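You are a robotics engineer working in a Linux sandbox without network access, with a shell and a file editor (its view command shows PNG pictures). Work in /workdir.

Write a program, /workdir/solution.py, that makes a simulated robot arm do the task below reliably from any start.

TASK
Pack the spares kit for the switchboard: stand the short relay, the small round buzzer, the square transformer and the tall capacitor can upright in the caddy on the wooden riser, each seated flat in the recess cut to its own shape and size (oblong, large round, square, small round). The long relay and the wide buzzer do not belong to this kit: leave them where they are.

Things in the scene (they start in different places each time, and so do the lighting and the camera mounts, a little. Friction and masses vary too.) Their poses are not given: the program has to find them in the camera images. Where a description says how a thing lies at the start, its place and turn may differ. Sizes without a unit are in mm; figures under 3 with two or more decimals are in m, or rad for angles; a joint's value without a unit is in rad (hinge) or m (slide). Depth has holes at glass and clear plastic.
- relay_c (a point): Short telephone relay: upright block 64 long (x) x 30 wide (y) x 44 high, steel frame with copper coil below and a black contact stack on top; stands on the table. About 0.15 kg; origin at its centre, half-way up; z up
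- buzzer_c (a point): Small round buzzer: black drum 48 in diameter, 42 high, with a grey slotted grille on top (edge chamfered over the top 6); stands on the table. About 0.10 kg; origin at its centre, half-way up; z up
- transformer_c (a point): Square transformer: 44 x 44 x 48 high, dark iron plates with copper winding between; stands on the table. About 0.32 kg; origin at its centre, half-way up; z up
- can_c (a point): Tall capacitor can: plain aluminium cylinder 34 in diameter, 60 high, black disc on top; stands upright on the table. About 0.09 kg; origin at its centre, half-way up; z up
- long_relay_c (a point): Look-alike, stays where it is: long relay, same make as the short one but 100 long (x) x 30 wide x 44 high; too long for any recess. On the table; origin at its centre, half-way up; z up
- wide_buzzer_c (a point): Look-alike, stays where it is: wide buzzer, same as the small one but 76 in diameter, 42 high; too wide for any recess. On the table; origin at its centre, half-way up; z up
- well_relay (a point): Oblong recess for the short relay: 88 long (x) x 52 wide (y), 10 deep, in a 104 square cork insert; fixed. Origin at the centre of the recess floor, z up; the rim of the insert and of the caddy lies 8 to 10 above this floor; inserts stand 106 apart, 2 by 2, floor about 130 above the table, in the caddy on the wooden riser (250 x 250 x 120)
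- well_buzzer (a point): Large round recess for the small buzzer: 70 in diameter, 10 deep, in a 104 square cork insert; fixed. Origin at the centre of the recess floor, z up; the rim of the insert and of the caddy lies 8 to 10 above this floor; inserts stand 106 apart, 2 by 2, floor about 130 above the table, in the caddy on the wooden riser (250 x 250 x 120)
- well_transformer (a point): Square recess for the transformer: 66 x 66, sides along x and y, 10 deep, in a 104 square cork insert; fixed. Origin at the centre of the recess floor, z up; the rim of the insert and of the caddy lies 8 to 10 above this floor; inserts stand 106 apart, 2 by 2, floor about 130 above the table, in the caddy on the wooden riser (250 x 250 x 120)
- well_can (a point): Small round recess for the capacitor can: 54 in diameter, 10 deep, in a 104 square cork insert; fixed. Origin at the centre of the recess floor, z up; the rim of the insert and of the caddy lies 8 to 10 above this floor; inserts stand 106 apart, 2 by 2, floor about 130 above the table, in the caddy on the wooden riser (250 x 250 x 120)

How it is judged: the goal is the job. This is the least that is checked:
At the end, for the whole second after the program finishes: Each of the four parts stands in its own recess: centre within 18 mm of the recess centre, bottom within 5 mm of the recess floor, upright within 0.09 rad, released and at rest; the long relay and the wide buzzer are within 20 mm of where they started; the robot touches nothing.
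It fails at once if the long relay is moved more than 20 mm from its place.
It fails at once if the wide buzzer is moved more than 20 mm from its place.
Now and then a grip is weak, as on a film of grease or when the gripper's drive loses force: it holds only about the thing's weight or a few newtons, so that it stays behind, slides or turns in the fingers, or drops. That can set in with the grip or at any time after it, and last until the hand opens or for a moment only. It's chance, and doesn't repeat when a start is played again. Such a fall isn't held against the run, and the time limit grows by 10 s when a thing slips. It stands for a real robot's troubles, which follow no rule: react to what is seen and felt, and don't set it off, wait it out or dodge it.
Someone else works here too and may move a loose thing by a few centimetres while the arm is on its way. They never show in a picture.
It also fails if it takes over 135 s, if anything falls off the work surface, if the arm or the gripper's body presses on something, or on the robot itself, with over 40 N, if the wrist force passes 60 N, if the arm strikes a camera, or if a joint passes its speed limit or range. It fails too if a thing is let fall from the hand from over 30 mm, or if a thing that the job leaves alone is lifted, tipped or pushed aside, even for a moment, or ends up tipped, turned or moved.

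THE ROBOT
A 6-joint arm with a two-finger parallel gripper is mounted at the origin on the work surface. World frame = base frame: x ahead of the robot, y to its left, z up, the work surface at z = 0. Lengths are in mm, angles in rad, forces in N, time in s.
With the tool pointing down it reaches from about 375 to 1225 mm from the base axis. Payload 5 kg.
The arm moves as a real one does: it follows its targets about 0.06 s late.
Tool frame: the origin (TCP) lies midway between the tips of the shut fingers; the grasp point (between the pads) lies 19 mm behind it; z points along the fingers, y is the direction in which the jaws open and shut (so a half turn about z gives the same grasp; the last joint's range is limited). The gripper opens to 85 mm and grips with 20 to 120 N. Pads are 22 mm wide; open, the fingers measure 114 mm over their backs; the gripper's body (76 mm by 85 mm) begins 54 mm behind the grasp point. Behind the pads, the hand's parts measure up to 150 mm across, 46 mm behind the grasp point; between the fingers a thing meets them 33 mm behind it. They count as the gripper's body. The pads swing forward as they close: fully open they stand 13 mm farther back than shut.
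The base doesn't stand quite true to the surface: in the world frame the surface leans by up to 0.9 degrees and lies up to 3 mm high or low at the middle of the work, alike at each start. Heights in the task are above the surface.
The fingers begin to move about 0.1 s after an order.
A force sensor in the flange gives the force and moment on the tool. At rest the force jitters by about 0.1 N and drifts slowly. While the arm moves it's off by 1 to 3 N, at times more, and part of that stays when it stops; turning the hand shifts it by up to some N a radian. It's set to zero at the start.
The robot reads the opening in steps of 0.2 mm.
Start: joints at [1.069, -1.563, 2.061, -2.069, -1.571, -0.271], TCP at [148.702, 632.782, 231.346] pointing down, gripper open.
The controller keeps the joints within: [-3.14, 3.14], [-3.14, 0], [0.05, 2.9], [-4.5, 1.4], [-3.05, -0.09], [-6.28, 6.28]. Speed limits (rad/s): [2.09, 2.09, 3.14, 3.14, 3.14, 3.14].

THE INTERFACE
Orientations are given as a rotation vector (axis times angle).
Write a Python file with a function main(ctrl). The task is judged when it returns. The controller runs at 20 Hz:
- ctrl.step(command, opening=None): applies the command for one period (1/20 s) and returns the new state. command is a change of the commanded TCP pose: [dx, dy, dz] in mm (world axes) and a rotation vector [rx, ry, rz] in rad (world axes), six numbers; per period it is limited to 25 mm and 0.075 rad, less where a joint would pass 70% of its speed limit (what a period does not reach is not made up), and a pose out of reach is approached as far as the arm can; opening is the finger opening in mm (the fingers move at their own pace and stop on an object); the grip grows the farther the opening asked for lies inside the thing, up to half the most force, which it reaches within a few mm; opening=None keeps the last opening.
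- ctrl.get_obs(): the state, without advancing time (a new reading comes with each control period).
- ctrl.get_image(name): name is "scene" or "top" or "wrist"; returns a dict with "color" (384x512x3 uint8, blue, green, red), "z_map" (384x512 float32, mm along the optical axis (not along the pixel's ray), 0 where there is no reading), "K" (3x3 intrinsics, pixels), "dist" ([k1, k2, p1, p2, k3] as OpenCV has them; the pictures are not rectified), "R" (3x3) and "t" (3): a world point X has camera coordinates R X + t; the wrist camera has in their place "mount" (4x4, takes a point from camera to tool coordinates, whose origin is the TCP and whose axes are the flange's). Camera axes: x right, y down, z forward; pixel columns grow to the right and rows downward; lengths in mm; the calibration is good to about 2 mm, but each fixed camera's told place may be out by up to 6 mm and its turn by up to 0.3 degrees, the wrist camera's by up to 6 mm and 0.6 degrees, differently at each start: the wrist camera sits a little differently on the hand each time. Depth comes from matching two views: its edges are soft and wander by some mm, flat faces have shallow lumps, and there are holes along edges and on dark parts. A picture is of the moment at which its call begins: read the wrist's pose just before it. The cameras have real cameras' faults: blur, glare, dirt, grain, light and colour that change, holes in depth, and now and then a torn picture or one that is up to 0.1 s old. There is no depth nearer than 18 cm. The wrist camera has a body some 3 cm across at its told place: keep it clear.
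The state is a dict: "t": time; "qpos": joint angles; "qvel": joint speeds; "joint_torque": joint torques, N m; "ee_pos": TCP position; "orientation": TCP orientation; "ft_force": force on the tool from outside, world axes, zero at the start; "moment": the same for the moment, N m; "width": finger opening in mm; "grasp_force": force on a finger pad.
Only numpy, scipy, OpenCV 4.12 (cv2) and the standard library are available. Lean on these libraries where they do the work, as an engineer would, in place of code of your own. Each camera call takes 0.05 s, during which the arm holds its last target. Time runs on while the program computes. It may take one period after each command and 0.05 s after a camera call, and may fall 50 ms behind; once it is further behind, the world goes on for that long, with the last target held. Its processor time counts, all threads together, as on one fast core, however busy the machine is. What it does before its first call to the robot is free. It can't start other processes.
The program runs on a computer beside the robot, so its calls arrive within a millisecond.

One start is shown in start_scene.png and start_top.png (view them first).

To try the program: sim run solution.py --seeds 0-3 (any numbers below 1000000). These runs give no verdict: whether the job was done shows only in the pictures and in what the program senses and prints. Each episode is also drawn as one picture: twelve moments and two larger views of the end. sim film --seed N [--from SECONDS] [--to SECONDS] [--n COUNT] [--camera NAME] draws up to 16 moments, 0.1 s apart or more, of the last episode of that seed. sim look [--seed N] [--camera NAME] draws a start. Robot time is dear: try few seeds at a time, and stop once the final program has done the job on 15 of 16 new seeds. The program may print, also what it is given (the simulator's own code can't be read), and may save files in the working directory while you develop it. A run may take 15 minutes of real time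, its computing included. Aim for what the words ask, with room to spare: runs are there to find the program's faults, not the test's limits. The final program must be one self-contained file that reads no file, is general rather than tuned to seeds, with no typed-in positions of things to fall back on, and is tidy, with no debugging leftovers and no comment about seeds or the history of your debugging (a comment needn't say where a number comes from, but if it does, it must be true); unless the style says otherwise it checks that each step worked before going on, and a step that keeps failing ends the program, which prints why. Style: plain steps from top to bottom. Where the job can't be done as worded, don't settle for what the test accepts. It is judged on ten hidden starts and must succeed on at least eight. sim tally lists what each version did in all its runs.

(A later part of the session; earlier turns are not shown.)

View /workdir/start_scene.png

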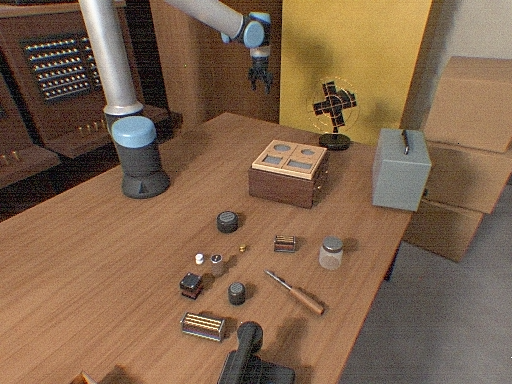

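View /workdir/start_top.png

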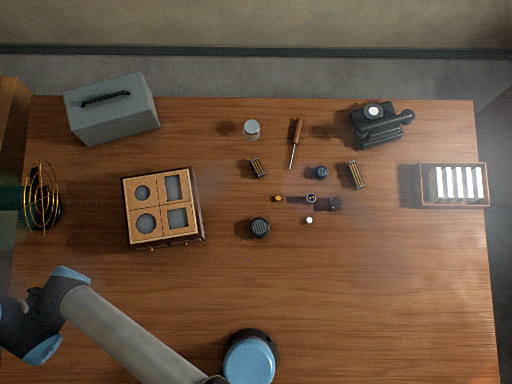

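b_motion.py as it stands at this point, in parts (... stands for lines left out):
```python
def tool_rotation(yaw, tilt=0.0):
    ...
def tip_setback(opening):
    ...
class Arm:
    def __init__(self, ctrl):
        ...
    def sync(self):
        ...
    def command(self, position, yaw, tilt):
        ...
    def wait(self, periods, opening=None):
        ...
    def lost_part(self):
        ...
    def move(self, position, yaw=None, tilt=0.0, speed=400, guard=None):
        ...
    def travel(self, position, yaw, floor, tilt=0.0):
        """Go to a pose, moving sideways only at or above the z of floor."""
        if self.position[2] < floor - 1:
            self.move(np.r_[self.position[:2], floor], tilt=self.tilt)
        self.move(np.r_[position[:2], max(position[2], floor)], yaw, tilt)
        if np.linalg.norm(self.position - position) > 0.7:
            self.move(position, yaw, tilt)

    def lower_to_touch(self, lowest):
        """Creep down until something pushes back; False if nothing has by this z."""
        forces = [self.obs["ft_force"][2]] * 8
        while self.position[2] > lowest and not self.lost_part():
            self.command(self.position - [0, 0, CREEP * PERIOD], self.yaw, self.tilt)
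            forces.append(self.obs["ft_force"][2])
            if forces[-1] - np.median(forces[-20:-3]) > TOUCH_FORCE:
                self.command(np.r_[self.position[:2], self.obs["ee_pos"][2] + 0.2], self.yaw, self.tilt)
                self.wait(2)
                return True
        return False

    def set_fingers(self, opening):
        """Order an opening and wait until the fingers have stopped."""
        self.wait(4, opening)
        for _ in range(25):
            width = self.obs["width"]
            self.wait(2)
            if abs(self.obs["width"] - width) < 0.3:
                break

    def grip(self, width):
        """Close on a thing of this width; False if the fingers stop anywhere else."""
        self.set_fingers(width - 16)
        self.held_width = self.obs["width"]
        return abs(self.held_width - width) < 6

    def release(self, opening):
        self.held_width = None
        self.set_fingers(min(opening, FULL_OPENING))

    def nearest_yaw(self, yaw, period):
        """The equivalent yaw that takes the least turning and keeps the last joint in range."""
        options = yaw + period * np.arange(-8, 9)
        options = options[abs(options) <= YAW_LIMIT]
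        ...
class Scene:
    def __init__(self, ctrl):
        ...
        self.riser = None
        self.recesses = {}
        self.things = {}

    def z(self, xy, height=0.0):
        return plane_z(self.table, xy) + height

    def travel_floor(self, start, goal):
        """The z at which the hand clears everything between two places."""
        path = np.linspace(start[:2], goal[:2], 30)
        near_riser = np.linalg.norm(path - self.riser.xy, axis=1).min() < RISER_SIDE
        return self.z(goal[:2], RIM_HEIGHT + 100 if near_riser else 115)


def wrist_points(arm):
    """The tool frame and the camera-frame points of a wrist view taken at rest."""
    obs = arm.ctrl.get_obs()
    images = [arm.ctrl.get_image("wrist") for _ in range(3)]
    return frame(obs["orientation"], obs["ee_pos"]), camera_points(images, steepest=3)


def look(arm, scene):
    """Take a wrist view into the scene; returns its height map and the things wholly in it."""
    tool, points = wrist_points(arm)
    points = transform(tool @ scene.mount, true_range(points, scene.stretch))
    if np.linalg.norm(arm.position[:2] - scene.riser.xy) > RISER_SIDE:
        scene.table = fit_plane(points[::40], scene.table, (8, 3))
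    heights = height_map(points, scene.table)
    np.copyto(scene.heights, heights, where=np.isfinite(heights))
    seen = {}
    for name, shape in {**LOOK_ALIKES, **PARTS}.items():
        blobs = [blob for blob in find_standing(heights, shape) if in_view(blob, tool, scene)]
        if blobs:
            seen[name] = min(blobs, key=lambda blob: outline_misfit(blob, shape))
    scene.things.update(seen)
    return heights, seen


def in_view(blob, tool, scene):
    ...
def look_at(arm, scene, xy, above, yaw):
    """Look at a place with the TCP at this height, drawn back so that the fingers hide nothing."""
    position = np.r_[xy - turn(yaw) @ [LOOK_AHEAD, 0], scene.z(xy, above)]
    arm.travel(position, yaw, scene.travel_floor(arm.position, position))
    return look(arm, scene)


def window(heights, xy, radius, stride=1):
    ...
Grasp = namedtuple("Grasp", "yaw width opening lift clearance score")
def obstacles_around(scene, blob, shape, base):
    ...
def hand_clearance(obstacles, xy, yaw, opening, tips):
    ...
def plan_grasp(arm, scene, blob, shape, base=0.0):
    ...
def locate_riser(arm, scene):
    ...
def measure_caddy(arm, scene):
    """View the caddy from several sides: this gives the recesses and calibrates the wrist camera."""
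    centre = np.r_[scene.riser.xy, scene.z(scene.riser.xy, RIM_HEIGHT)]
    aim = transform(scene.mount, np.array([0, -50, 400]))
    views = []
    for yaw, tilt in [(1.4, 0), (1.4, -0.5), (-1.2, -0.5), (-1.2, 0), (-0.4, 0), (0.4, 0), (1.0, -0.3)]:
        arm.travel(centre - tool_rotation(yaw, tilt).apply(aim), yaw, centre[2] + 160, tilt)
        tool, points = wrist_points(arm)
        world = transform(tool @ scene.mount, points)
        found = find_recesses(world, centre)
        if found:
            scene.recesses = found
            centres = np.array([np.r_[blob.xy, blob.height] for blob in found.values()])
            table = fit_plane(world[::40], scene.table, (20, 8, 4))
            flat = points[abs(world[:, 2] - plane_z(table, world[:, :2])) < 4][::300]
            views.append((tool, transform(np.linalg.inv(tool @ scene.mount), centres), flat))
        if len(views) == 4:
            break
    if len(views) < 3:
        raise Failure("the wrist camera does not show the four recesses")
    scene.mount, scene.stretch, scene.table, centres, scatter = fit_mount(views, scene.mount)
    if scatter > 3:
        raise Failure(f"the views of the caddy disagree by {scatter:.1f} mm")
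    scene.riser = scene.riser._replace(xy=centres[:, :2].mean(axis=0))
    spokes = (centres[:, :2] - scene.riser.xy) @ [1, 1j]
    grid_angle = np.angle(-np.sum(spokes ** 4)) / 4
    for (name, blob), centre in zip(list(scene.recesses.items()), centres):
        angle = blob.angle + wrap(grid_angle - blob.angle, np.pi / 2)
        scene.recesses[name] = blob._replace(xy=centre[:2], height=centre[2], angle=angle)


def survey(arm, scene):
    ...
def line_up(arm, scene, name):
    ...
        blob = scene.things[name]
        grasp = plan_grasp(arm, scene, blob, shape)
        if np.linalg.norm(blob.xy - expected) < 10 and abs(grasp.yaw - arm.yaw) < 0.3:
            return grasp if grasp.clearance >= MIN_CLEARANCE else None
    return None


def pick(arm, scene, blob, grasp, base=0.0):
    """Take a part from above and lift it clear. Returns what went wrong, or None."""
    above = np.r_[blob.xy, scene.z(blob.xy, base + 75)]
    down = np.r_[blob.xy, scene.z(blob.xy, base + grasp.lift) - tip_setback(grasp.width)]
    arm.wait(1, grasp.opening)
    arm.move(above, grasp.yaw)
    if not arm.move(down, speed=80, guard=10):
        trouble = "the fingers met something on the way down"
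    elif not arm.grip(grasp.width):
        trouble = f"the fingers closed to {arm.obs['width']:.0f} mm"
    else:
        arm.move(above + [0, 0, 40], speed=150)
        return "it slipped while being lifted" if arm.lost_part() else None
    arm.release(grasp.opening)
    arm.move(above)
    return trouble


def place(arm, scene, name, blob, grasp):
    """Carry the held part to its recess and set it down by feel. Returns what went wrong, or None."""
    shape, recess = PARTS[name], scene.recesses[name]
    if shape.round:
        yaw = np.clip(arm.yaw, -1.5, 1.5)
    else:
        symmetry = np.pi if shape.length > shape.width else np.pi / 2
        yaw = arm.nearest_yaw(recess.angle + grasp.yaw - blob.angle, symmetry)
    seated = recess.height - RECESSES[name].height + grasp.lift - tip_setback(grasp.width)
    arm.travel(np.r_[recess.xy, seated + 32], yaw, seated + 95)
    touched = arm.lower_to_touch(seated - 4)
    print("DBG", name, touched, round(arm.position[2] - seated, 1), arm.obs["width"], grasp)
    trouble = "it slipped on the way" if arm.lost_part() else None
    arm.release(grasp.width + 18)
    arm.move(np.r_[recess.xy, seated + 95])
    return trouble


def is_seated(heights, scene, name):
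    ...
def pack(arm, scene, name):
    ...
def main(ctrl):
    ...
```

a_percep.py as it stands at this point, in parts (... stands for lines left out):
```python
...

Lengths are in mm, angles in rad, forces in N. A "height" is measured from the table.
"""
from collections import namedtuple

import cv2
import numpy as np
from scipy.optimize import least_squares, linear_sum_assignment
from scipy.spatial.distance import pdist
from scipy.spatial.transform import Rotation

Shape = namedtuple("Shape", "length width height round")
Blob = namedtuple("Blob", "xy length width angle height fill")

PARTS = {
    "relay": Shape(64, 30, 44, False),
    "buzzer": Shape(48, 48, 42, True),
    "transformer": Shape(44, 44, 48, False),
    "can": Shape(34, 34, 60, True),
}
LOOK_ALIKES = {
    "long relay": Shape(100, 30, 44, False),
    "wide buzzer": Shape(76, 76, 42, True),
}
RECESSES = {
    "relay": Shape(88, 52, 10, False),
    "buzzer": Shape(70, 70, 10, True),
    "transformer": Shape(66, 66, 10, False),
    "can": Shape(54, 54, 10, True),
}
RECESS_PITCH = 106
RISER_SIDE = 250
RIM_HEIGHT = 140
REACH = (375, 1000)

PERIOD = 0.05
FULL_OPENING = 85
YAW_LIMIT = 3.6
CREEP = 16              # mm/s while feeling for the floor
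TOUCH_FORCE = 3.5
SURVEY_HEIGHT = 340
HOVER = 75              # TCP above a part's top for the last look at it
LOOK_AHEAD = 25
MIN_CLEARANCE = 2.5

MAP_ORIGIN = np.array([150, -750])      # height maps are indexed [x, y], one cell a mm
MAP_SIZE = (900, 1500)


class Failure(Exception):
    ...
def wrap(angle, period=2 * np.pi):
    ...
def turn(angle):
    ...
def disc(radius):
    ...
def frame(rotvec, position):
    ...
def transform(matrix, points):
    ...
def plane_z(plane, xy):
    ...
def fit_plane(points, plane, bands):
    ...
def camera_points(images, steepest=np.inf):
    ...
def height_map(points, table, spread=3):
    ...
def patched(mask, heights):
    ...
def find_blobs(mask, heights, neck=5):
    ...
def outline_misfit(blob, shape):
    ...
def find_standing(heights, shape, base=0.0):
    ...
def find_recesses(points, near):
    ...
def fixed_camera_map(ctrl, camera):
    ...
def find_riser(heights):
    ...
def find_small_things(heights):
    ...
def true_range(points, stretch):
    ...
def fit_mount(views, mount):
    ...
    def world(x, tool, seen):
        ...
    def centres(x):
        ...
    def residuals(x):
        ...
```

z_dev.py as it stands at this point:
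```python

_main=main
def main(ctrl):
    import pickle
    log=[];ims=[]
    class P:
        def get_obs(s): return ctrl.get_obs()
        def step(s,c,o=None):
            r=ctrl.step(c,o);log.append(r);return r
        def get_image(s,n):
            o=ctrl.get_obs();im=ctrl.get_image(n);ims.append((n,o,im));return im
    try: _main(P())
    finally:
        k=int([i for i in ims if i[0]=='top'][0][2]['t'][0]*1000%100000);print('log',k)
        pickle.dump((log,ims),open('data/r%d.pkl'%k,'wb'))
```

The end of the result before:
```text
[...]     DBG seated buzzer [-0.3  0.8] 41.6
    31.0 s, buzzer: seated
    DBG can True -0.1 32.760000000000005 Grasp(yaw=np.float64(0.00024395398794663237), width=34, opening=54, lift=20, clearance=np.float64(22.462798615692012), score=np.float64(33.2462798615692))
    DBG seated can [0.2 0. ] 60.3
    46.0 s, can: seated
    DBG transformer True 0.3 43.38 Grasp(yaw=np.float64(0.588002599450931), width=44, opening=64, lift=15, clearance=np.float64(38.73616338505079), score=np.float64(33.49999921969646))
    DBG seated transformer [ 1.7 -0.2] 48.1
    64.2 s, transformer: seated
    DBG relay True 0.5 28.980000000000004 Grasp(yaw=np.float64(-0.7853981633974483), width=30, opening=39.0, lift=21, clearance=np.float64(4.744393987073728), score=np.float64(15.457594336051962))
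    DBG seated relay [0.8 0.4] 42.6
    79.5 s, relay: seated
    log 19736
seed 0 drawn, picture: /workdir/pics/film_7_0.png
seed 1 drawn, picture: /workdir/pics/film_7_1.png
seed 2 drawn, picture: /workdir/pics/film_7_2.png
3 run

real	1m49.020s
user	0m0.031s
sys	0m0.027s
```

```bash
cd /workdir; ls -la data; cat > l.py <<'E'
import pickle,numpy as np,sys
np.set_printoptions(precision=1,suppress=True,linewidth=150)
def load(k):
    u=pickle._Unpickler(open(f'data/r{k}.pkl','rb'))
    try: return u.load()
    except Exception:
        m=list(u.memo.values());return m[0],[x for x in m if isinstance(x,tuple) and len(x)==3 and isinstance(x[0],str) and isinstance(x[2],dict)]
if __name__=='__main__':
    log,ims=load(sys.argv[1]);a,b,s=map(float,sys.argv[2:5])
    for o in [o for o in log if a<o['t']<b][::int(s)]: print(f"{o['t']:.2f}",o['ee_pos'],o['ft_force'],f"w{o['width']:.1f} g{o['grasp_force']:.1f}")
E
python3 l.py 90637 65 74 3; echo; python3 l.py 16463 18.5 28 4; echo;  python3 l.py 16463 58 59.6 1
```

View /workdir/pics/film_7_2.png

```text
total 310940
drwxr-xr-x 2 agent agent     4096 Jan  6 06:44 .
drwxr-xr-x 4 agent agent     4096 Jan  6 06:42 ..
-rw-r--r-- 1 agent agent 30298821 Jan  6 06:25 p19736.pkl
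-rw-r--r-- 1 agent agent 28921666 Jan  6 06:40 q36140.pkl
-rw-r--r-- 1 agent agent 28921666 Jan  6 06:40 q43099.pkl
-rw-r--r-- 1 agent agent 28921666 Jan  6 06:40 q44272.pkl
-rw-r--r-- 1 agent agent 67108864 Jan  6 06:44 r16463.pkl
-rw-r--r-- 1 agent agent 67108864 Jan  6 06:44 r19736.pkl
-rw-r--r-- 1 agent agent 67108864 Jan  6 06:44 r90637.pkl
65.04 [ 588.6 -241.2   43.9] [ 1.9 -0.7  0.4] w64.1 g0.0
65.19 [ 588.5 -241.2   32.2] [ 1.8 -0.8  0.3] w64.1 g0.0
65.34 [ 588.5 -241.2   21.9] [ 2.  -0.9  0.9] w64.1 g0.0
65.49 [ 588.5 -241.2   14.3] [ 2.5 -0.6  0.3] w64.1 g0.0
65.64 [ 588.4 -241.2   10.7] [ 2.4 -0.9  0.3] w64.1 g0.0
65.79 [ 588.5 -241.2   10.4] [ 2.2 -0.9  0.5] w64.1 g0.0
65.94 [ 588.5 -241.2   10.4] [ 2.2 -0.8  0.3] w64.1 g0.0
66.09 [ 588.5 -241.2   10.4] [-6.2  4.6 43.2] w43.6 g35.0
66.24 [ 588.8 -241.4   10.7] [ 2.7 -0.8  3.9] w43.4 g63.2
66.39 [ 588.2 -240.9   12.3] [ 2.1 -0.1 -5.1] w43.4 g62.3
66.54 [ 588.1 -240.9   22.5] [ 2.1 -0.7 -5.2] w43.4 g62.3
66.69 [ 588.2 -240.9   39.9] [ 2.8 -1.8 -4.8] w43.4 g60.5
66.84 [ 588.2 -240.9   61.2] [ 2.2 -0.2 -4.9] w43.0 g66.1
66.99 [ 588.3 -241.    82.6] [ 3.1  0.8 -4.2] w43.0 g66.1
67.14 [ 588.4 -241.1  100.1] [ 3.3 -0.4 -3.9] w43.0 g66.1
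67.29 [ 588.4 -241.1  110.7] [ 1.9 -1.  -3.1] w43.0 g66.1
67.44 [ 588.4 -241.1  112.9] [ 2.4 -0.6 -4. ] w43.0 g66.1
67.59 [ 588.2 -240.9  113. ] [ 2.1 -0.4 -5.1] w43.0 g66.1
67.74 [ 587.9 -240.7  124.7] [ 2.4 -1.2 -5.8] w43.0 g66.1
67.89 [ 588.1 -240.9  156.6] [ 1.8 -0.2 -6. ] w43.0 g66.1
68.04 [ 588.4 -241.   196.4] [ 2.5 -0.6 -3.8] w43.0 g66.1
68.19 [ 588.6 -241.2  228.8] [ 1.  -0.2 -1.9] w43.0 g66.1
68.34 [ 588.7 -241.2  241.6] [ 2.  -0.7 -3.5] w43.0 g66.1
68.49 [ 588.3 -241.   241.3] [ 2.4 -0.6 -4.4] w43.0 g66.1
68.64 [ 588.  -238.3  241.2] [ 2.7 -1.7 -4.4] w43.0 g66.1
68.79 [ 586.2 -225.3  241.1] [ 2.6 -1.4 -4.1] w43.0 g66.1
68.94 [ 582.9 -201.5  241.1] [ 1.3 -1.7 -4.7] w43.0 g66.1
69.09 [ 578.3 -167.8  241.2] [ 0.6 -0.1 -3.6] w43.0 g66.1
69.24 [ 572.5 -125.4  241.2] [ 1.1 -0.5 -4.3] w43.0 g66.1
69.39 [565.7 -75.9 241.2] [ 0.7 -0.8 -4. ] w43.0 g66.1
69.54 [558.2 -21.2 241.2] [ 1.  -0.3 -4.4] w43.0 g66.1
69.69 [550.2  36.7 241.2] [ 2.1 -0.3 -1.6] w43.0 g66.1
69.84 [542.1  95.7 241.2] [ 1.3 -1.  -5.3] w43.0 g66.1
69.99 [534.1 153.7 241.2] [ 1.8  1.6 -4.2] w43.0 g66.1
70.14 [526.5 208.4 241.2] [ 2.   1.3 -5.3] w43.0 g66.1
70.29 [519.7 257.9 241.2] [-0.2  0.4 -3.3] w43.0 g66.1
70.44 [513.8 300.3 241.2] [-0.8  1.4 -4.4] w43.0 g66.1
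70.59 [509.1 334.2 241.2] [ 0.5  0.5 -4.4] w43.0 g66.1
70.74 [505.8 358.1 241.2] [-1.1  1.3 -4.8] w43.0 g66.1
70.89 [504.  371.3 241.2] [-0.2  0.9 -4.7] w43.0 g66.1
71.04 [503.6 374.1 241.1] [-0.7  0.1 -4.4] w43.0 g66.1
71.19 [503.7 374.1 241. ] [-0.6  0.3 -3.8] w43.0 g66.1
71.34 [504.  374.2 230.6] [-0.7  2.3 -3.2] w43.0 g66.1
71.49 [503.8 374.2 205.7] [ 0.3 -0.1 -3.4] w43.0 g66.1
71.64 [503.6 374.1 183.6] [-0.8  0.3 -4.9] w43.0 g66.1
71.79 [503.5 374.1 177.9] [-0.9  0.2 -4.1] w43.0 g66.1
71.94 [503.8 374.2 178.1] [-0.4  0.1 -3.4] w43.0 g66.1
72.09 [503.8 374.2 176. ] [-0.2  0.2 -3.7] w43.0 g66.1
72.24 [503.7 374.2 173.5] [-0.6  0.5 -3.8] w43.0 g66.1
72.39 [503.7 374.2 171.1] [-0.2 -0.  -4.5] w43.0 g66.1
72.54 [503.7 374.2 168.7] [-0.3  0.4 -3.6] w43.0 g66.1
72.69 [503.8 374.2 166.3] [-1.2  0.6 -3.7] w43.0 g66.1
72.84 [503.7 374.2 163.9] [-0.7 -0.  -3.7] w43.0 g66.1
72.99 [503.8 374.2 161.5] [-0.6 -0.1 -4.6] w43.0 g66.1
73.14 [503.7 374.2 159.1] [-0.8  0.3 -3.9] w43.0 g66.1
73.29 [503.7 374.2 156.7] [-0.6  0.4 -3.9] w43.0 g66.1
73.44 [503.7 374.2 154.3] [-1.2 -0.7 -2.6] w43.0 g66.2
73.59 [504.1 374.4 154.5] [-0.8 -0.2 -3.7] w43.0 g66.2
73.74 [503.8 374.2 154.4] [-0.4  0.4 -3.8] w43.0 g66.2
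73.89 [504.  374.3 154.7] [-1.   0.3  0. ] w61.6 g0.0

18.52 [ 515.  -419.    27.9] [-6.1 -0.1  0.7] w54.0 g0.0
18.72 [ 514.9 -419.    18.2] [-5.8 -1.2 -0.1] w54.0 g0.0
18.92 [ 515.  -419.    15.7] [-5.9 -0.8  0.2] w54.0 g0.0
19.12 [ 515.  -419.1   15.8] [-5.9 -0.8  0.1] w54.0 g0.0
19.32 [ 515.2 -419.3   16.1] [-5.1 -0.6  2.4] w32.8 g59.7
19.52 [ 515.  -419.    16.5] [-5.8 -0.6 -1.8] w32.8 g59.4
19.72 [ 514.8 -418.8   28.5] [-6.6 -0.7 -1.6] w33.7 g16.0
19.92 [ 514.9 -418.9   53. ] [-5.9 -1.  -1.1] w33.7 g16.0
20.12 [ 515.  -419.    81.4] [-6.7  0.1 -1.1] w33.7 g16.0
20.32 [ 515.1 -419.1  103.8] [-6.  -0.7 -1.2] w33.7 g16.0
20.52 [ 515.1 -419.1  112.4] [-5.9 -0.6 -0.7] w33.7 g16.0
20.72 [ 514.9 -418.9  112.4] [-5.8 -1.  -1.8] w33.7 g16.0
20.92 [ 514.7 -418.6  134.2] [-6.9 -2.1 -3.6] w33.7 g16.0
21.12 [ 515.  -418.9  186.6] [-5.9  0.5 -1.3] w33.7 g16.0
21.32 [ 515.2 -419.2  234.8] [-6.6 -1.3 -0.2] w33.7 g16.0
21.52 [ 515.1 -419.2  248.5] [-6.2 -0.3 -1.2] w33.7 g16.0
21.72 [ 515.  -418.2  247.9] [-5.9 -1.3 -0.7] w33.7 g16.0
21.92 [ 514.7 -405.9  247.9] [-7.  -1.7 -0.8] w33.7 g16.0
22.12 [ 514.  -377.4  247.9] [-5.  -0.5 -2.1] w33.7 g16.0
22.32 [ 513.1 -334.   247.9] [-4.9 -2.8 -1. ] w33.7 g16.0
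22.52 [ 511.9 -277.7  247.9] [-6.2 -2.4 -0.7] w33.7 g16.0
22.72 [ 510.4 -211.1  247.9] [-6.1 -3.4 -0.4] w33.7 g16.0
22.92 [ 508.8 -137.2  247.9] [-4.5 -0.9 -0.9] w33.7 g16.0
23.12 [507.1 -59.4 247.9] [-7.1 -0.1 -3.9] w33.7 g16.0
23.32 [505.3  18.9 247.9] [-6.9 -0.3  0.2] w33.7 g16.0
23.52 [503.6  94.1 247.9] [-4.9 -1.1 -2.3] w33.7 g16.0
23.72 [502.  162.9 247.9] [-7.4 -1.8 -1.8] w33.7 g16.0
23.92 [500.7 222.1 247.9] [-6.4 -1.7 -0.9] w33.7 g16.0
24.12 [499.6 269.  247.9] [-6.1 -0.1 -1. ] w33.7 g16.0
24.32 [498.9 301.5 247.9] [-4.9 -1.9 -0.7] w33.7 g16.0
24.52 [498.5 318.2 247.9] [-4.9  0.1 -1.8] w33.7 g16.0
24.72 [498.4 320.5 247.8] [-5.6 -0.4 -1.1] w33.7 g16.0
24.92 [498.8 320.6 242.9] [-6.   0.   0.1] w33.7 g16.0
25.12 [498.6 320.6 212.3] [-4.9 -1.  -0. ] w33.7 g16.0
25.32 [498.2 320.4 186.4] [-5.7 -0.7 -2.1] w33.7 g16.0
25.52 [498.5 320.5 184.8] [-6.  -0.4 -1.2] w33.7 g16.0
25.72 [498.5 320.5 182.6] [-5.5 -0.6 -1.3] w33.7 g16.0
25.92 [498.5 320.5 179.4] [-5.7 -0.3 -0.9] w33.7 g16.0
26.12 [498.5 320.5 176.2] [-5.8 -0.9 -1.3] w33.7 g16.0
26.32 [498.5 320.5 172.9] [-5.2 -0.4 -1. ] w33.7 g16.0
26.52 [498.5 320.5 169.8] [-5.6 -0.6 -1.1] w33.7 g16.0
26.72 [498.5 320.5 166.6] [-6.2 -0.4 -0.8] w33.7 g16.0
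26.92 [498.5 320.5 163.4] [-6.  -0.3 -0.6] w33.7 g16.0
27.12 [498.5 320.5 160.2] [-6.  -0.8 -0.5] w33.7 g16.0
27.32 [498.5 320.5 157. ] [-5.8 -0.6 -0.7] w33.7 g16.0
27.52 [498.5 320.5 153.8] [-5.9 -0.8 -0.6] w33.7 g16.0
27.72 [498.7 320.6 150.8] [-6.  -0.4  1.9] w33.7 g15.8
27.92 [498.6 320.5 149. ] [-6.  -0.3  0.3] w39.4 g0.0

58.03 [393.6 304.1 160.8] [-9.1  7.9 -2.9] w43.2 g62.9
58.08 [393.6 304.1 160. ] [-8.8  7.6 -2.9] w43.2 g62.9
58.13 [393.6 304.1 159.2] [-8.8  7.6 -2.9] w43.2 g62.9
58.18 [393.6 304.1 158.4] [-9.1  7.8 -3.3] w43.2 g62.9
58.23 [393.6 304.1 157.6] [-8.9  8.2 -3.5] w43.2 g62.9
58.28 [393.7 304.1 156.8] [-8.6  8.7 -3.6] w43.2 g62.9
58.33 [393.6 304.1 156. ] [-8.2  8.6 -3.5] w43.2 g62.9
58.38 [393.6 304.1 155.2] [-8.2  8.1 -3. ] w43.2 g62.9
58.43 [393.6 304.1 154.4] [-8.5  7.7 -3.1] w43.2 g62.9
58.48 [393.6 304.1 153.6] [-9.   7.6 -3.3] w43.2 g62.9
58.53 [393.6 304.1 152.8] [-8.4  8.2 -3.3] w43.2 g62.9
58.58 [393.6 304.1 152. ] [-7.9  7.5 -3.3] w43.2 g62.9
58.63 [393.6 304.1 151.2] [-8.3  7.2 -3. ] w43.2 g62.9
58.68 [393.6 304.1 150.4] [-8.3  7.1 -3.1] w43.2 g62.9
58.73 [393.6 304.1 149.6] [-7.8  7.4 -2.9] w43.2 g62.9
58.78 [393.6 304.1 148.8] [-8.3  8.1 -3.3] w43.2 g62.9
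58.83 [393.6 304.1 148. ] [-8.   7.8 -3.8] w43.2 g62.9
58.88 [393.6 304.1 147.2] [-8.1  7.8 -3.4] w43.2 g62.9
58.93 [393.8 304.1 146.5] [-14.1   5.5  16.6] w43.4 g65.2
58.98 [394.2 304.3 146.7] [-11.7   7.3   6.9] w43.2 g64.2
59.03 [393.9 304.2 146.9] [-8.8  7.6 -3.4] w43.2 g62.7
59.08 [393.8 304.1 146.9] [-8.9  7.7 -3.6] w43.2 g62.7
59.13 [393.7 304.1 146.9] [-8.5  7.8 -3.5] w43.2 g62.7
59.18 [393.7 304.1 146.9] [-8.4  7.7 -3.5] w43.2 g62.7
59.23 [393.7 304.1 147. ] [-9.1  7.7  0.1] w49.1 g0.0
59.28 [393.9 304.1 147.1] [-8.4  8.1  0.3] w56.5 g0.0
59.33 [393.9 304.2 147.1] [-8.6  7.8  0.2] w61.7 g0.0
59.38 [393.9 304.2 147.1] [-8.8  7.7  0.1] w61.9 g0.0
59.43 [393.9 304.2 147.1] [-8.5  7.8 -0. ] w61.9 g0.0
59.48 [393.9 304.2 147.1] [-8.5  7.9  0.1] w61.9 g0.0
59.53 [393.8 304.1 147.3] [-8.5  7.8 -0.6] w61.9 g0.0
59.58 [393.7 304.1 148.8] [-8.3  8.5 -1.6] w61.9 g0.0
```

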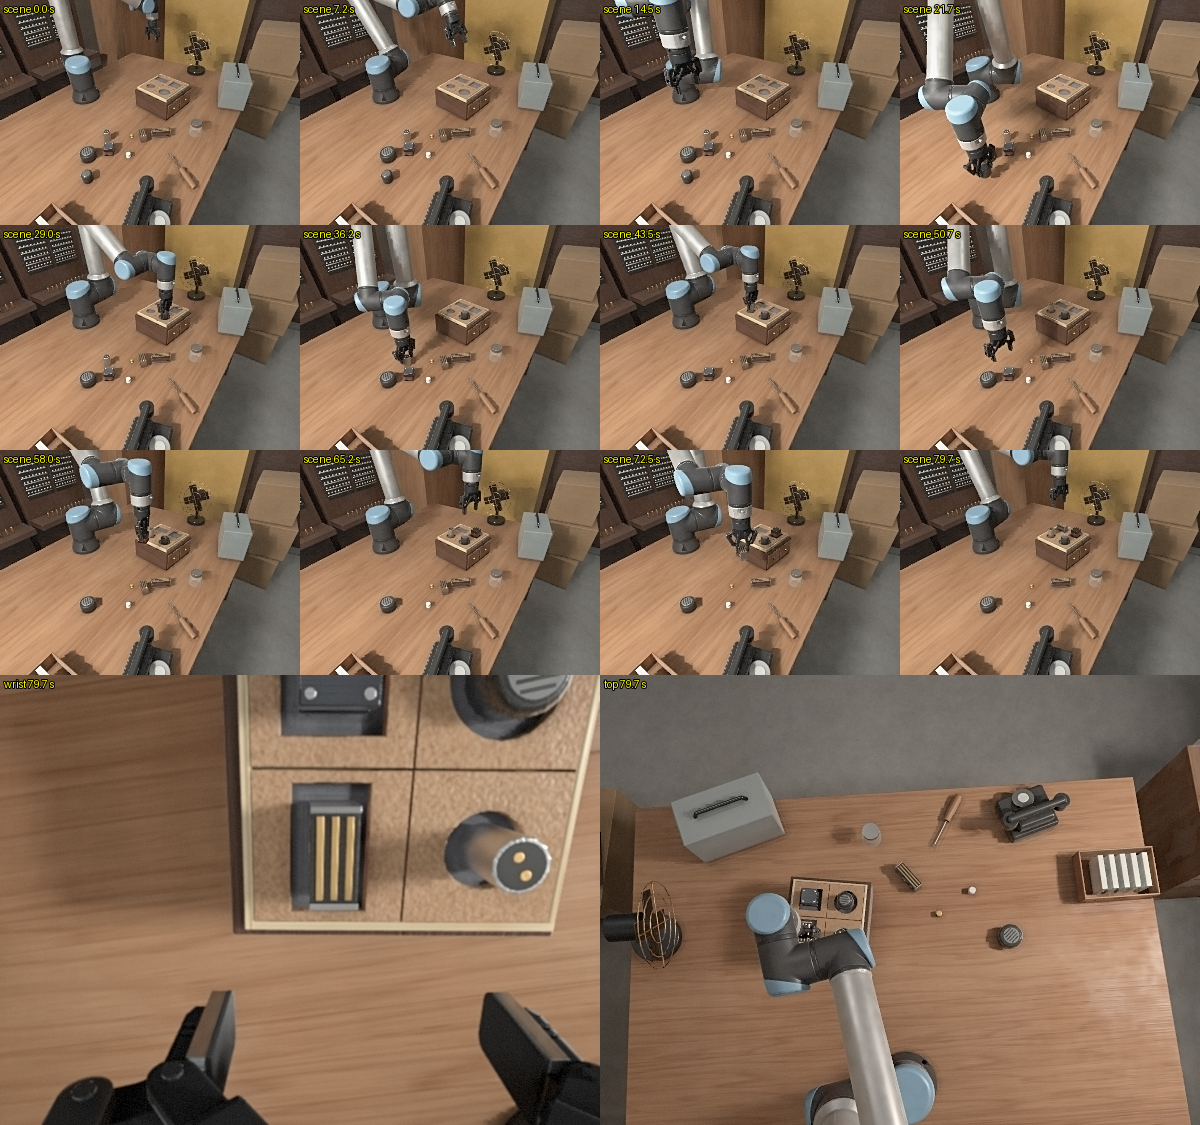

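```bash
cd /workdir; rm data/r*; python3 - <<'E'
s=open('b_motion.py').read()
def rep(a,b,new):
    global s
    i=s.index(a);j=s.index(b,i);s=s[:i]+new+s[j:]
rep("    def move(","    def lower_to_touch",'''    def follow(self, poses, speed=400, stop=None):
        """Run through poses (x, y, z, yaw, tilt), corners rounded. False if stop() cut it short."""
        poses = np.vstack([np.r_[self.position, self.yaw, self.tilt], *poses])
        legs = abs(np.diff(poses, axis=0))
        seconds = np.max([np.linalg.norm(legs[:, :3], axis=1) / speed, legs[:, 2] / 250,
                          legs[:, 3] / 1.2 + legs[:, 4] / 0.7], axis=0)
        times = np.r_[0, np.cumsum(seconds + 1e-6)]
        clock = np.arange(-5 * PERIOD, times[-1] + 6 * PERIOD, PERIOD)
        weights = np.hanning(13)
        path = convolve1d(np.transpose([np.interp(clock, times, axis) for axis in poses.T]),
                          weights / weights.sum(), axis=0, mode="nearest")
        finished = True
        for pose in path:
            self.command(pose[:3], *pose[3:])
            if stop and stop():
                finished = False
                break
        self.wait(3 if finished else 8)
        self.sync()
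        return finished

    def move(self, position, yaw=None, tilt=None, **options):
        pose = np.r_[position, self.yaw if yaw is None else yaw, self.tilt if tilt is None else tilt]
        return self.follow([pose], **options)

    def reach_in(self, position):
        """Move slowly where nothing should be in the way; back off, with False, if something is."""
        force, start = self.obs["ft_force"], self.position

        def blocked():
            if np.linalg.norm(self.obs["ft_force"] - force) < BUMP_FORCE:
                return False
            back = (start - position) / np.linalg.norm(start - position)
            self.command(self.obs["ee_pos"] + 3 * back, self.yaw, self.tilt)
            return True

        return self.move(position, speed=55, stop=blocked)

''')
rep("    def lower_to_touch","    def set_fingers",'''    def lower_to_touch(self, lowest):
        """Creep down until the held part rests on something, at most to this z."""
        forces = [self.obs["ft_force"][2]] * 4
        while self.position[2] > lowest and not self.lost_part():
            self.command(self.position - [0, 0, CREEP * PERIOD], self.yaw, self.tilt)
            forces.append(self.obs["ft_force"][2])
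            if forces[-1] - np.median(forces[-20:-3]) > TOUCH_FORCE:
                self.command(np.r_[self.position[:2], self.obs["ee_pos"][2] + 0.1], self.yaw, self.tilt)
                break
        self.wait(2)

''')
rep("    def grip(","    def release",'''    def grip(self, width):
        """Close gently on a thing of this width; False if the fingers stop anywhere else."""
        for opening in np.arange(self.obs["width"] - 3, width - 6, -2.0):
            self.wait(1, opening)
        self.set_fingers(width - 16)
        self.held_width = self.obs["width"]
        return abs(self.held_width - width) < 7

''')
s=s.replace('''    def follow(''','''    def grip_failing(self):
        return self.lost_part() or self.obs["grasp_force"] < FIRM_GRIP

    def follow(''')
rep("    def travel_floor","def wrist_points",'''    def riser_distance(self, xy):
        """How far outside the riser's outline a place is."""
        local = (xy - self.riser.xy) @ turn(self.riser.angle)
        return abs(local).max(axis=-1) - RISER_SIDE / 2


def travel(arm, scene, position, yaw, tilt=0.0, stop=None):
    """Go to a pose: low over the things on the table, and high near the caddy."""
    line = np.linspace(np.r_[arm.position, arm.yaw, arm.tilt], np.r_[position, yaw, tilt], 25)
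    if np.linalg.norm(line[-1, :2] - line[0, :2]) > 5 or abs(yaw - arm.yaw) > 0.05:
        heights = np.interp(scene.riser_distance(line[:, :2]), [60, 240], [RIM_HEIGHT + 105, 115])
        line[:, 2] = np.maximum(line[:, 2], scene.z(line[:, :2], heights))
    return arm.follow([*line, np.r_[position, yaw, tilt]], stop=stop)


''')
s=s.replace("arm.travel(position, yaw, scene.travel_floor(arm.position, position))","travel(arm, scene, position, yaw)")
s=s.replace("arm.travel(centre - tool_rotation(yaw, tilt).apply(aim), yaw, centre[2] + 160, tilt)","travel(arm, scene, centre - tool_rotation(yaw, tilt).apply(aim), yaw, tilt)")
s=s.replace("if np.linalg.norm(arm.position[:2] - scene.riser.xy) > RISER_SIDE:","if scene.riser_distance(arm.position[:2]) > 0:")
s=s.replace("    grid_angle = np.angle(-np.sum(spokes ** 4)) / 4\n","    grid_angle = np.angle(-np.sum(spokes ** 4)) / 4\n    scene.riser = scene.riser._replace(angle=grid_angle)\n")
rep("def pick(","def place(",'''def pick(arm, scene, blob, grasp, base=0.0):
    """Take a part from above and lift it clear. Returns what went wrong, or None."""
    above = np.r_[blob.xy, scene.z(blob.xy, max(blob.height, base + 55) + 10)]
    down = np.r_[blob.xy, scene.z(blob.xy, base + grasp.lift) - tip_setback(grasp.width)]
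    arm.wait(1, grasp.opening)
    arm.move(above, grasp.yaw)
    if not arm.reach_in(down):
        trouble = "the fingers met something on the way down"
    elif not arm.grip(grasp.width):
        trouble = f"the fingers closed to {arm.obs['width']:.0f} mm"
    elif arm.move(down + [0, 0, 30], speed=120, stop=arm.grip_failing):
        return None
    else:
        trouble = "the grip was weak"
        arm.lower_to_touch(down[2])
    arm.release(grasp.opening)
    arm.move(above + [0, 0, 30])
    return trouble


''')
s=s.replace('''    arm.travel(np.r_[recess.xy, seated + 32], yaw, seated + 95)
    touched = arm.lower_to_touch(seated - 4)
    print("DBG", name, touched, round(arm.position[2] - seated, 1), arm.obs["width"], grasp)
''','''    if travel(arm, scene, np.r_[recess.xy, seated + 28], yaw, stop=arm.lost_part):
        arm.lower_to_touch(seated - 3)
    print("DBG", name, round(arm.position[2] - seated, 1), round(arm.obs["width"],1), round(arm.obs["grasp_force"]), np.round(grasp,1).tolist())
''').replace("arm.move(np.r_[recess.xy, seated + 95])","arm.move(arm.position + [0, 0, 60])")
s=s.replace("import_x","")
open('b_motion.py','w').write(s)
s=open('a_percep.py').read()
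s=s.replace("TOUCH_FORCE = 3.5\n","TOUCH_FORCE = 3.5\nBUMP_FORCE = 8\nFIRM_GRIP = 30\n").replace("from scipy.optimize","from scipy.ndimage import convolve1d\nfrom scipy.optimize")
open('a_percep.py','w').write(s)
s=open('z_dev.py').read()
s=s.replace("pickle.dump((log,ims),open('data/r%d.pkl'%k,'wb'))","pickle.dump(log,open('data/r%d.pkl'%k,'wb'))\n        for j in range(0,len(ims),40): pickle.dump(ims[j:j+40],open('data/r%d_%03d.pkl'%(k,j),'wb'))")
open('z_dev.py','w').write(s)
s=open('l.py').read()
i=s.index("def load");j=s.index("if __name")
s=s[:i]+'''import glob
def load(k): return pickle.load(open(f'data/r{k}.pkl','rb')),sum([pickle.load(open(f,'rb')) for f in sorted(glob.glob(f'data/r{k}_*'))],[])
'''+s[j:]
open('l.py','w').write(s)
E
df -h . | tail -1; cat a_percep.py b_motion.py z_dev.py > dev.py; time sim run dev.py --seeds 3-8
```

```text
/dev/vda        252G  1.9G   80G   3% /
seed 3: ran (90.29 s, 3.24 s of it while the program computed)
  peaks (forces smoothed over 0.04 s; joint_speed as a share of its limit): {'wrist_N': 19.77, 'joint_speed': 0.57}; upsets: ['relay was moved 25 mm at 15.0 s']
  printed:
    DBG can -0.3 32.8 60 [-0.8, 34.0, 54.0, 20.0, 23.2, 33.3]
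    DBG seated can [1.3 0.5] 60.2
    28.0 s, can: seated
    DBG buzzer -0.4 46.3 61 [-1.0, 48.0, 68.0, 15.0, 19.7, 33.0]
    DBG seated buzzer [1.7 0.9] 41.5
    42.2 s, buzzer: seated
    DBG transformer -0.3 43.4 61 [-2.0, 44.0, 64.0, 15.0, 22.2, 33.2]
    DBG seated transformer [ 1.1 -0.6] 47.7
    56.3 s, transformer: seated
    69.6 s, relay: no clear grasp
    DBG relay 0.0 63.7 65 [-0.5, 64.0, 84.0, 15.0, 5.2, 21.6]
    DBG seated relay [ 0.6 -0.3] 41.9
    88.6 s, relay: seated
    log 91317
seed 4: ran (80.24 s, 1.64 s of it while the program computed)
  peaks (forces smoothed over 0.04 s; joint_speed as a share of its limit): {'wrist_N': 15.59, 'joint_speed': 0.6}
  printed:
    DBG can 0.1 32.8 60 [-0.3, 34.0, 54.0, 20.0, 43.6, 33.5]
    DBG seated can [0.5 0.9] 60.4
    27.9 s, can: seated
    DBG transformer 0.0 43.4 61 [-0.7, 44.0, 64.0, 15.0, 19.2, 32.9]
    DBG seated transformer [0.7 0.1] 47.8
    42.0 s, transformer: seated
    50.7 s, buzzer: the grip was weak
    DBG buzzer 0.2 46.3 61 [-0.1, 48.0, 68.0, 15.0, 23.9, 33.4]
    DBG seated buzzer [0.9 0.4] 41.9
    63.8 s, buzzer: seated
    DBG relay 0.2 29.2 59 [1.1, 30.0, 50.0, 15.0, 13.2, 32.3]
    DBG seated relay [ 1.6 -0. ] 42.6
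    78.6 s, relay: seated
    log 60854
seed 5: ran (75.71 s, 1.66 s of it while the program computed)
  peaks (forces smoothed over 0.04 s; joint_speed as a share of its limit): {'wrist_N': 20.85, 'joint_speed': 0.63}
  printed:
    23.4 s, buzzer: the grip was weak
    31.1 s, buzzer: the grip was weak
    DBG can -0.4 32.8 60 [-0.0, 34.0, 54.0, 20.0, 11.9, 32.2]
    DBG seated can [-0.2  0.7] 60.1
    44.7 s, can: seated
    DBG transformer -0.2 43.4 61 [-1.4, 44.0, 64.0, 15.0, 14.1, 32.4]
    DBG seated transformer [ 0.8 -1.2] 48.0
    59.8 s, transformer: seated
    DBG relay 0.1 63.2 66 [-1.5, 64.0, 84.0, 15.0, 9.6, 26.4]
    DBG seated relay [ 0.6 -1. ] 42.4
    74.0 s, relay: seated
    log 26007
seed 6: ran (74.91 s, 1.61 s of it while the program computed)
  peaks (forces smoothed over 0.04 s; joint_speed as a share of its limit): {'wrist_N': 20.42, 'joint_speed': 0.57}
  printed:
    DBG buzzer 0.1 46.1 61 [-0.0, 48.0, 68.0, 15.0, 62.5, 33.5]
    DBG seated buzzer [-0.1  1.7] 41.8
    28.5 s, buzzer: seated
    DBG can -0.3 32.8 60 [-0.0, 34.0, 54.0, 20.0, 35.4, 33.5]
    DBG seated can [0.7 0.7] 60.0
    44.0 s, can: seated
    DBG transformer -0.4 43.4 61 [-0.4, 44.0, 64.0, 15.0, 9.9, 31.9]
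    DBG seated transformer [-0.1  0.3] 47.5
    58.7 s, transformer: seated
    DBG relay 0.1 29.2 59 [0.7, 30.0, 50.0, 15.0, 13.8, 32.3]
    DBG seated relay [2.  0.8] 42.4
    73.2 s, relay: seated
    log 68166
seed 7: ran (72.34 s, 1.09 s of it while the program computed)
  peaks (forces smoothed over 0.04 s; joint_speed as a share of its limit): {'wrist_N': 15.17, 'joint_speed': 0.57}
  printed:
    DBG buzzer 0.1 46.3 61 [0.0, 48.0, 68.0, 15.0, 35.5, 33.5]
    DBG seated buzzer [0.8 0.9] 41.9
    25.2 s, buzzer: seated
    33.3 s, can: the grip was weak
    40.8 s, can: the grip was weak
    DBG transformer 0.1 43.4 61 [-1.6, 44.0, 64.0, 15.0, 19.8, 32.9]
    DBG seated transformer [ 1.4 -0.5] 48.0
    55.1 s, transformer: seated
    DBG relay 0.2 63.2 66 [-0.5, 64.0, 84.0, 15.0, 29.9, 28.4]
    DBG seated relay [ 0.9 -0.9] 42.5
    70.8 s, relay: seated
    log 55749
seed 8: ran (74.03 s, 2.03 s of it while the program computed)
  peaks (forces smoothed over 0.04 s; joint_speed as a share of its limit): {'wrist_N': 22.15, 'joint_speed': 0.62}; upsets: ['relay was moved 16 mm at 15.6 s']
  printed:
    DBG buzzer -0.3 46.3 62 [0.3, 48.0, 68.0, 15.0, 24.9, 33.5]
    DBG seated buzzer [-0.3  0.3] 41.5
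    28.0 s, buzzer: seated
    DBG can -0.3 32.8 60 [0.8, 34.0, 54.0, 20.0, 25.8, 33.1]
    DBG seated can [0.  0.3] 60.0
    42.0 s, can: seated
    DBG transformer 0.0 43.4 61 [1.8, 44.0, 64.0, 15.0, 35.9, 33.5]
    DBG seated transformer [-0.8 -0. ] 47.6
    56.9 s, transformer: seated
    DBG relay -0.4 29.2 59 [1.9, 30.0, 50.0, 15.0, 36.1, 33.5]
    DBG seated relay [-0.1 -1.2] 41.9
    72.2 s, relay: seated
    log 57646
seed 3 drawn, picture: /workdir/pics/film_13_3.png
seed 4 drawn, picture: /workdir/pics/film_13_4.png
seed 5 drawn, picture: /workdir/pics/film_13_5.png
seed 6 drawn, picture: /workdir/pics/film_13_6.png
seed 7 drawn, picture: /workdir/pics/film_13_7.png
seed 8 drawn, picture: /workdir/pics/film_13_8.png
6 run

real	3m35.465s
user	0m0.015s
sys	0m0.022s
```

```bash
cd /workdir; python3 l.py 26007 20.3 22.3 1; echo; python3 l.py 26007 28.5 30 2; echo; python3 l.py 55749 30.6 32.2 2; echo;  python3 l.py 55749 38.2 39.7 2; echo; python3 l.py 60854 48 49.5 2
python3 - <<'E'
from l import *
import cv2
log,ims=load(91317)
w=[x for x in ims if x[0]=='wrist' and 57<x[1]['t']<82][::3]
for x in w: print(x[1]['t'],x[1]['ee_pos'],x[1]['qpos'][5])
im=[x[2]['color'] for x in w];im+=[im[0]*0]*8
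cv2.imwrite('m.png',np.vstack([np.hstack(im[:3]),np.hstack(im[3:6])]))
E
```

View /workdir/m.png

```text
20.35 [ 566.1 -395.7    8.5] [ 4.1 -1.6  0.4] w68.0 g0.0
20.40 [ 566.1 -395.7    8.5] [ 4.2 -1.5  0.4] w68.0 g0.0
20.45 [ 566.1 -395.7    8.5] [ 4.1 -1.4  0.4] w68.0 g0.0
20.50 [ 566.1 -395.7    8.5] [ 4.1 -1.6  0.3] w68.0 g0.0
20.55 [ 566.1 -395.7    8.5] [ 4.  -1.5  0.4] w65.2 g0.0
20.60 [ 566.1 -395.7    8.5] [ 4.2 -1.5  0.3] w63.2 g0.0
20.65 [ 566.1 -395.7    8.5] [ 4.3 -1.6  0.4] w61.2 g0.0
20.70 [ 566.1 -395.7    8.5] [ 4.3 -1.6  0.2] w59.0 g0.0
20.75 [ 566.1 -395.7    8.5] [ 4.2 -1.7  0.2] w57.1 g0.0
20.80 [ 566.1 -395.7    8.5] [ 4.1 -1.5  0.3] w55.1 g0.0
20.85 [ 566.1 -395.7    8.5] [ 4.2 -1.6  0.4] w53.1 g0.0
20.90 [ 566.1 -395.7    8.5] [ 4.1 -1.6  0.2] w51.1 g0.0
20.95 [ 566.1 -395.7    8.5] [ 4.2 -1.7  0.4] w49.1 g0.1
21.00 [ 566.2 -395.8    8.7] [ 3.7 -1.1  4.5] w47.5 g20.4
21.05 [ 566.4 -396.     8.9] [ 2.9 -0.1  8.3] w46.3 g60.1
21.10 [ 566.3 -396.     8.9] [ 3.3 -0.6  8.3] w46.3 g60.1
21.15 [ 566.4 -396.     8.9] [ 3.4 -0.7  8.2] w46.3 g60.1
21.20 [ 566.4 -396.     8.9] [ 3.5 -0.8  8. ] w46.3 g60.1
21.25 [ 566.3 -396.     8.9] [ 4.5 -1.6  5.6] w46.3 g61.4
21.30 [ 566.2 -395.9    8.8] [ 4.6 -1.6  0.5] w47.5 g19.4
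21.35 [ 566.1 -395.7    8.6] [ 4.1 -1.5  0.3] w47.5 g4.6
21.40 [ 566.1 -395.7    8.5] [ 4.4 -1.6  0.5] w47.5 g3.2
21.45 [ 566.1 -395.7    8.5] [ 4.5 -1.7  0.7] w47.3 g5.5
21.50 [ 566.1 -395.7    8.5] [ 4.3 -1.4  1. ] w47.3 g7.1
21.55 [ 566.1 -395.7    8.5] [ 4.5 -1.7  1.1] w47.3 g7.4
21.60 [ 566.1 -395.7    8.5] [ 4.1 -1.6  1.1] w47.3 g7.4
21.65 [ 566.1 -395.7    8.5] [ 4.2 -1.5  0.9] w47.3 g7.4
21.70 [ 566.1 -395.7    8.5] [ 4.3 -1.6  0.8] w47.3 g7.4
21.75 [ 566.1 -395.7    8.5] [ 4.3 -1.6  1.1] w47.3 g7.4
21.80 [ 566.1 -395.7    8.5] [ 4.5 -1.5  1. ] w47.3 g7.4
21.85 [ 566.1 -395.7    8.5] [ 4.3 -1.4  1. ] w47.3 g7.4
21.90 [ 566.1 -395.7    8.4] [ 4.4 -1.   1.6] w47.3 g7.5
21.95 [ 566.1 -395.7    7.9] [ 4.6 -2.1  0.6] w47.3 g7.6
22.00 [ 566.1 -395.7    7.7] [ 4.5 -2.   1. ] w47.3 g7.6
22.05 [ 566.1 -395.7    7.7] [ 4.6 -1.6  1.1] w47.3 g7.6
22.10 [ 566.1 -395.7    7.7] [ 4.5 -1.7  0.8] w47.3 g7.6
22.15 [ 566.1 -395.7    7.7] [ 4.4 -1.4  0.8] w53.3 g0.0
22.20 [ 566.1 -395.7    7.7] [ 4.5 -1.6  0.2] w60.5 g0.0
22.25 [ 566.1 -395.7    7.7] [ 4.5 -1.6  0.4] w67.1 g0.0

28.52 [ 563.7 -395.3    8.9] [ 3.2 -1.   6.2] w46.3 g60.3
28.62 [ 563.7 -395.2    8.9] [ 3.2 -0.9  6.2] w46.3 g60.3
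28.72 [ 563.7 -395.2    8.9] [ 4.6 -2.2  1. ] w46.3 g61.1
28.82 [ 563.4 -394.9    9.7] [ 3.4 -1.8 -1.3] w46.1 g61.5
28.92 [ 563.3 -394.8   13.6] [ 3.9 -2.  -2. ] w47.0 g24.9
29.02 [ 563.6 -395.1   17.3] [ 4.2 -1.5 -0.6] w47.3 g7.2
29.12 [ 563.5 -395.    17.2] [ 4.2 -1.6 -1.6] w45.7 g64.8
29.22 [ 563.5 -394.9   17.1] [ 4.3 -1.7 -1.4] w45.7 g64.8
29.32 [ 563.4 -394.9   17.1] [ 4.3 -1.7 -1.3] w45.7 g64.8
29.42 [ 563.5 -395.    16.4] [ 4.2 -2.2 -1.5] w45.7 g64.8
29.52 [ 563.6 -395.1   15. ] [ 1.3  1.5 18. ] w45.7 g67.0
29.62 [ 563.7 -395.2   15.3] [ 3.9 -1.7 -0.8] w45.7 g64.9
29.72 [ 563.6 -395.1   15.3] [ 4.2 -1.9  0.6] w45.7 g64.9
29.82 [ 563.5 -395.    15.2] [ 3.9 -1.7  0.3] w51.7 g0.0
29.92 [ 563.5 -395.    15.2] [ 3.9 -1.7  0.2] w66.1 g0.0

30.63 [529.5  24.5  19.5] [-1.6 -3.9  0.6] w43.0 g0.0
30.73 [529.5  24.5  19.5] [-1.8 -3.9  0.5] w39.1 g0.0
30.83 [529.5  24.5  19.5] [-1.6 -3.9  0.3] w35.1 g0.0
30.93 [529.8  24.4  19.7] [-2.3 -3.7  4.7] w32.8 g59.0
31.03 [529.8  24.4  19.7] [-2.1 -3.8  5.1] w32.8 g59.0
31.13 [529.7  24.5  19.7] [-0.8 -4.   3. ] w32.8 g59.7
31.23 [529.5  24.5  19.5] [-1.3 -4.2  0.3] w33.8 g4.1
31.33 [529.5  24.5  19.5] [-1.1 -4.3  0.5] w33.8 g3.1
31.43 [529.5  24.5  19.5] [-1.3 -4.3  0.3] w33.8 g3.1
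31.53 [529.5  24.5  19.5] [-1.2 -4.2  0.4] w33.8 g3.0
31.63 [529.5  24.5  19.5] [-1.3 -4.2  0.5] w33.8 g3.0
31.73 [529.5  24.5  19.5] [-1.1 -4.1  0.5] w33.8 g3.0
31.83 [529.6  24.5  18.9] [-1.4 -3.9  0.1] w33.8 g3.1
31.93 [529.5  24.5  18.7] [-1.4 -4.1  0.4] w33.8 g3.1
32.03 [529.5  24.5  18.7] [-1.6 -4.2  0.3] w39.8 g0.0
32.13 [529.5  24.5  18.7] [-1.3 -4.   0.5] w53.5 g0.0

38.22 [529.5  24.5  19.5] [-1.2 -4.   0.1] w37.1 g0.0
38.32 [529.6  24.5  19.6] [-1.9 -3.7  3.3] w33.5 g22.1
38.42 [529.8  24.4  19.8] [-2.4 -3.7  4.9] w32.8 g59.0
38.52 [529.8  24.4  19.7] [-1.3 -3.9  2.8] w32.8 g59.6
38.62 [529.5  24.5  19.6] [-1.4 -4.1  0.2] w33.8 g4.6
38.72 [529.5  24.5  19.6] [-1.4 -4.1  0.3] w33.8 g4.1
38.82 [529.5  24.5  19.6] [-1.4 -4.1  0.4] w33.8 g4.1
38.92 [529.5  24.5  19.6] [-1.4 -4.2  0.4] w33.8 g4.1
39.02 [529.6  24.5  19.6] [-1.5 -4.1  0.4] w33.8 g4.1
39.12 [529.6  24.5  19.6] [-1.5 -4.1  0.5] w33.8 g4.1
39.22 [529.6  24.5  19.4] [-1.6 -4.3  1.1] w33.8 g4.1
39.32 [529.5  24.5  18.8] [-1.4 -4.1  0.3] w33.8 g4.1
39.42 [529.5  24.5  18.7] [-1.6 -4.3  0.3] w33.8 g4.1
39.52 [529.5  24.5  18.7] [-1.5 -4.2  0. ] w47.2 g0.0
39.62 [529.5  24.5  18.8] [-1.6 -4.  -0.1] w54.0 g0.0

48.02 [ 411.3 -304.3    9.6] [0.9 5.8 0.3] w55.1 g0.0
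48.12 [ 411.3 -304.3    9.6] [1.  5.6 0.5] w51.1 g0.0
48.22 [ 411.3 -304.4    9.7] [0.1 7.  6.9] w47.3 g14.0
48.32 [ 411.5 -304.6    9.9] [-0.6  7.8 11.7] w46.3 g59.5
48.42 [ 411.5 -304.6    9.9] [1.9 5.3 5.7] w46.1 g62.5
48.52 [ 411.3 -304.4    9.7] [1.7 5.7 0.7] w47.3 g6.6
48.62 [ 411.3 -304.3    9.6] [1.2 5.5 0.9] w47.3 g5.4
48.72 [ 411.3 -304.3    9.6] [1.3 5.5 0.8] w47.3 g5.3
48.82 [ 411.3 -304.3    9.6] [1.3 5.6 0.7] w47.3 g5.3
48.92 [ 411.3 -304.3    9.6] [1.5 5.5 0.6] w47.3 g5.3
49.02 [ 411.3 -304.3    9.6] [1.3 5.5 0.5] w47.3 g5.3
49.12 [ 411.3 -304.4    9.5] [1.2 5.9 1. ] w47.3 g5.4
49.22 [ 411.3 -304.3    8.8] [1.4 5.3 0.6] w47.3 g5.4
49.32 [ 411.3 -304.3    8.8] [1.2 5.3 0.6] w47.3 g5.3
49.42 [ 411.3 -304.2    8.8] [1.3 5.9 0.6] w60.5 g0.0
59.1833 [ 547.4 -225.6  117.3] 1.3454187120115613
60.725 [ 547.5 -225.5  238. ] 1.3454076663264454
62.225 [ 547.5 -225.5  117.7] 1.3454133525601077
63.7 [ 547.5 -225.5  238. ] 1.3454088480065196
65.1833 [ 547.5 -225.5  117.6] 1.345399020576008
66.6333 [ 547.5 -225.5  238. ] 1.3454235038838862
68.1167 [ 547.5 -225.5  117.6] 1.3453950758309672
69.5583 [ 547.5 -225.6  238. ] 1.3454080708534142
71.275 [ 547.5 -225.5  117.6] 1.345411678363753
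72.7667 [ 547.5 -225.5  238. ] 1.3453903883642337
74.275 [ 547.5 -225.5  117.6] 1.3454193426905634
76.6 [ 500.5 -214.5  117.1] -0.2665139632855032
```

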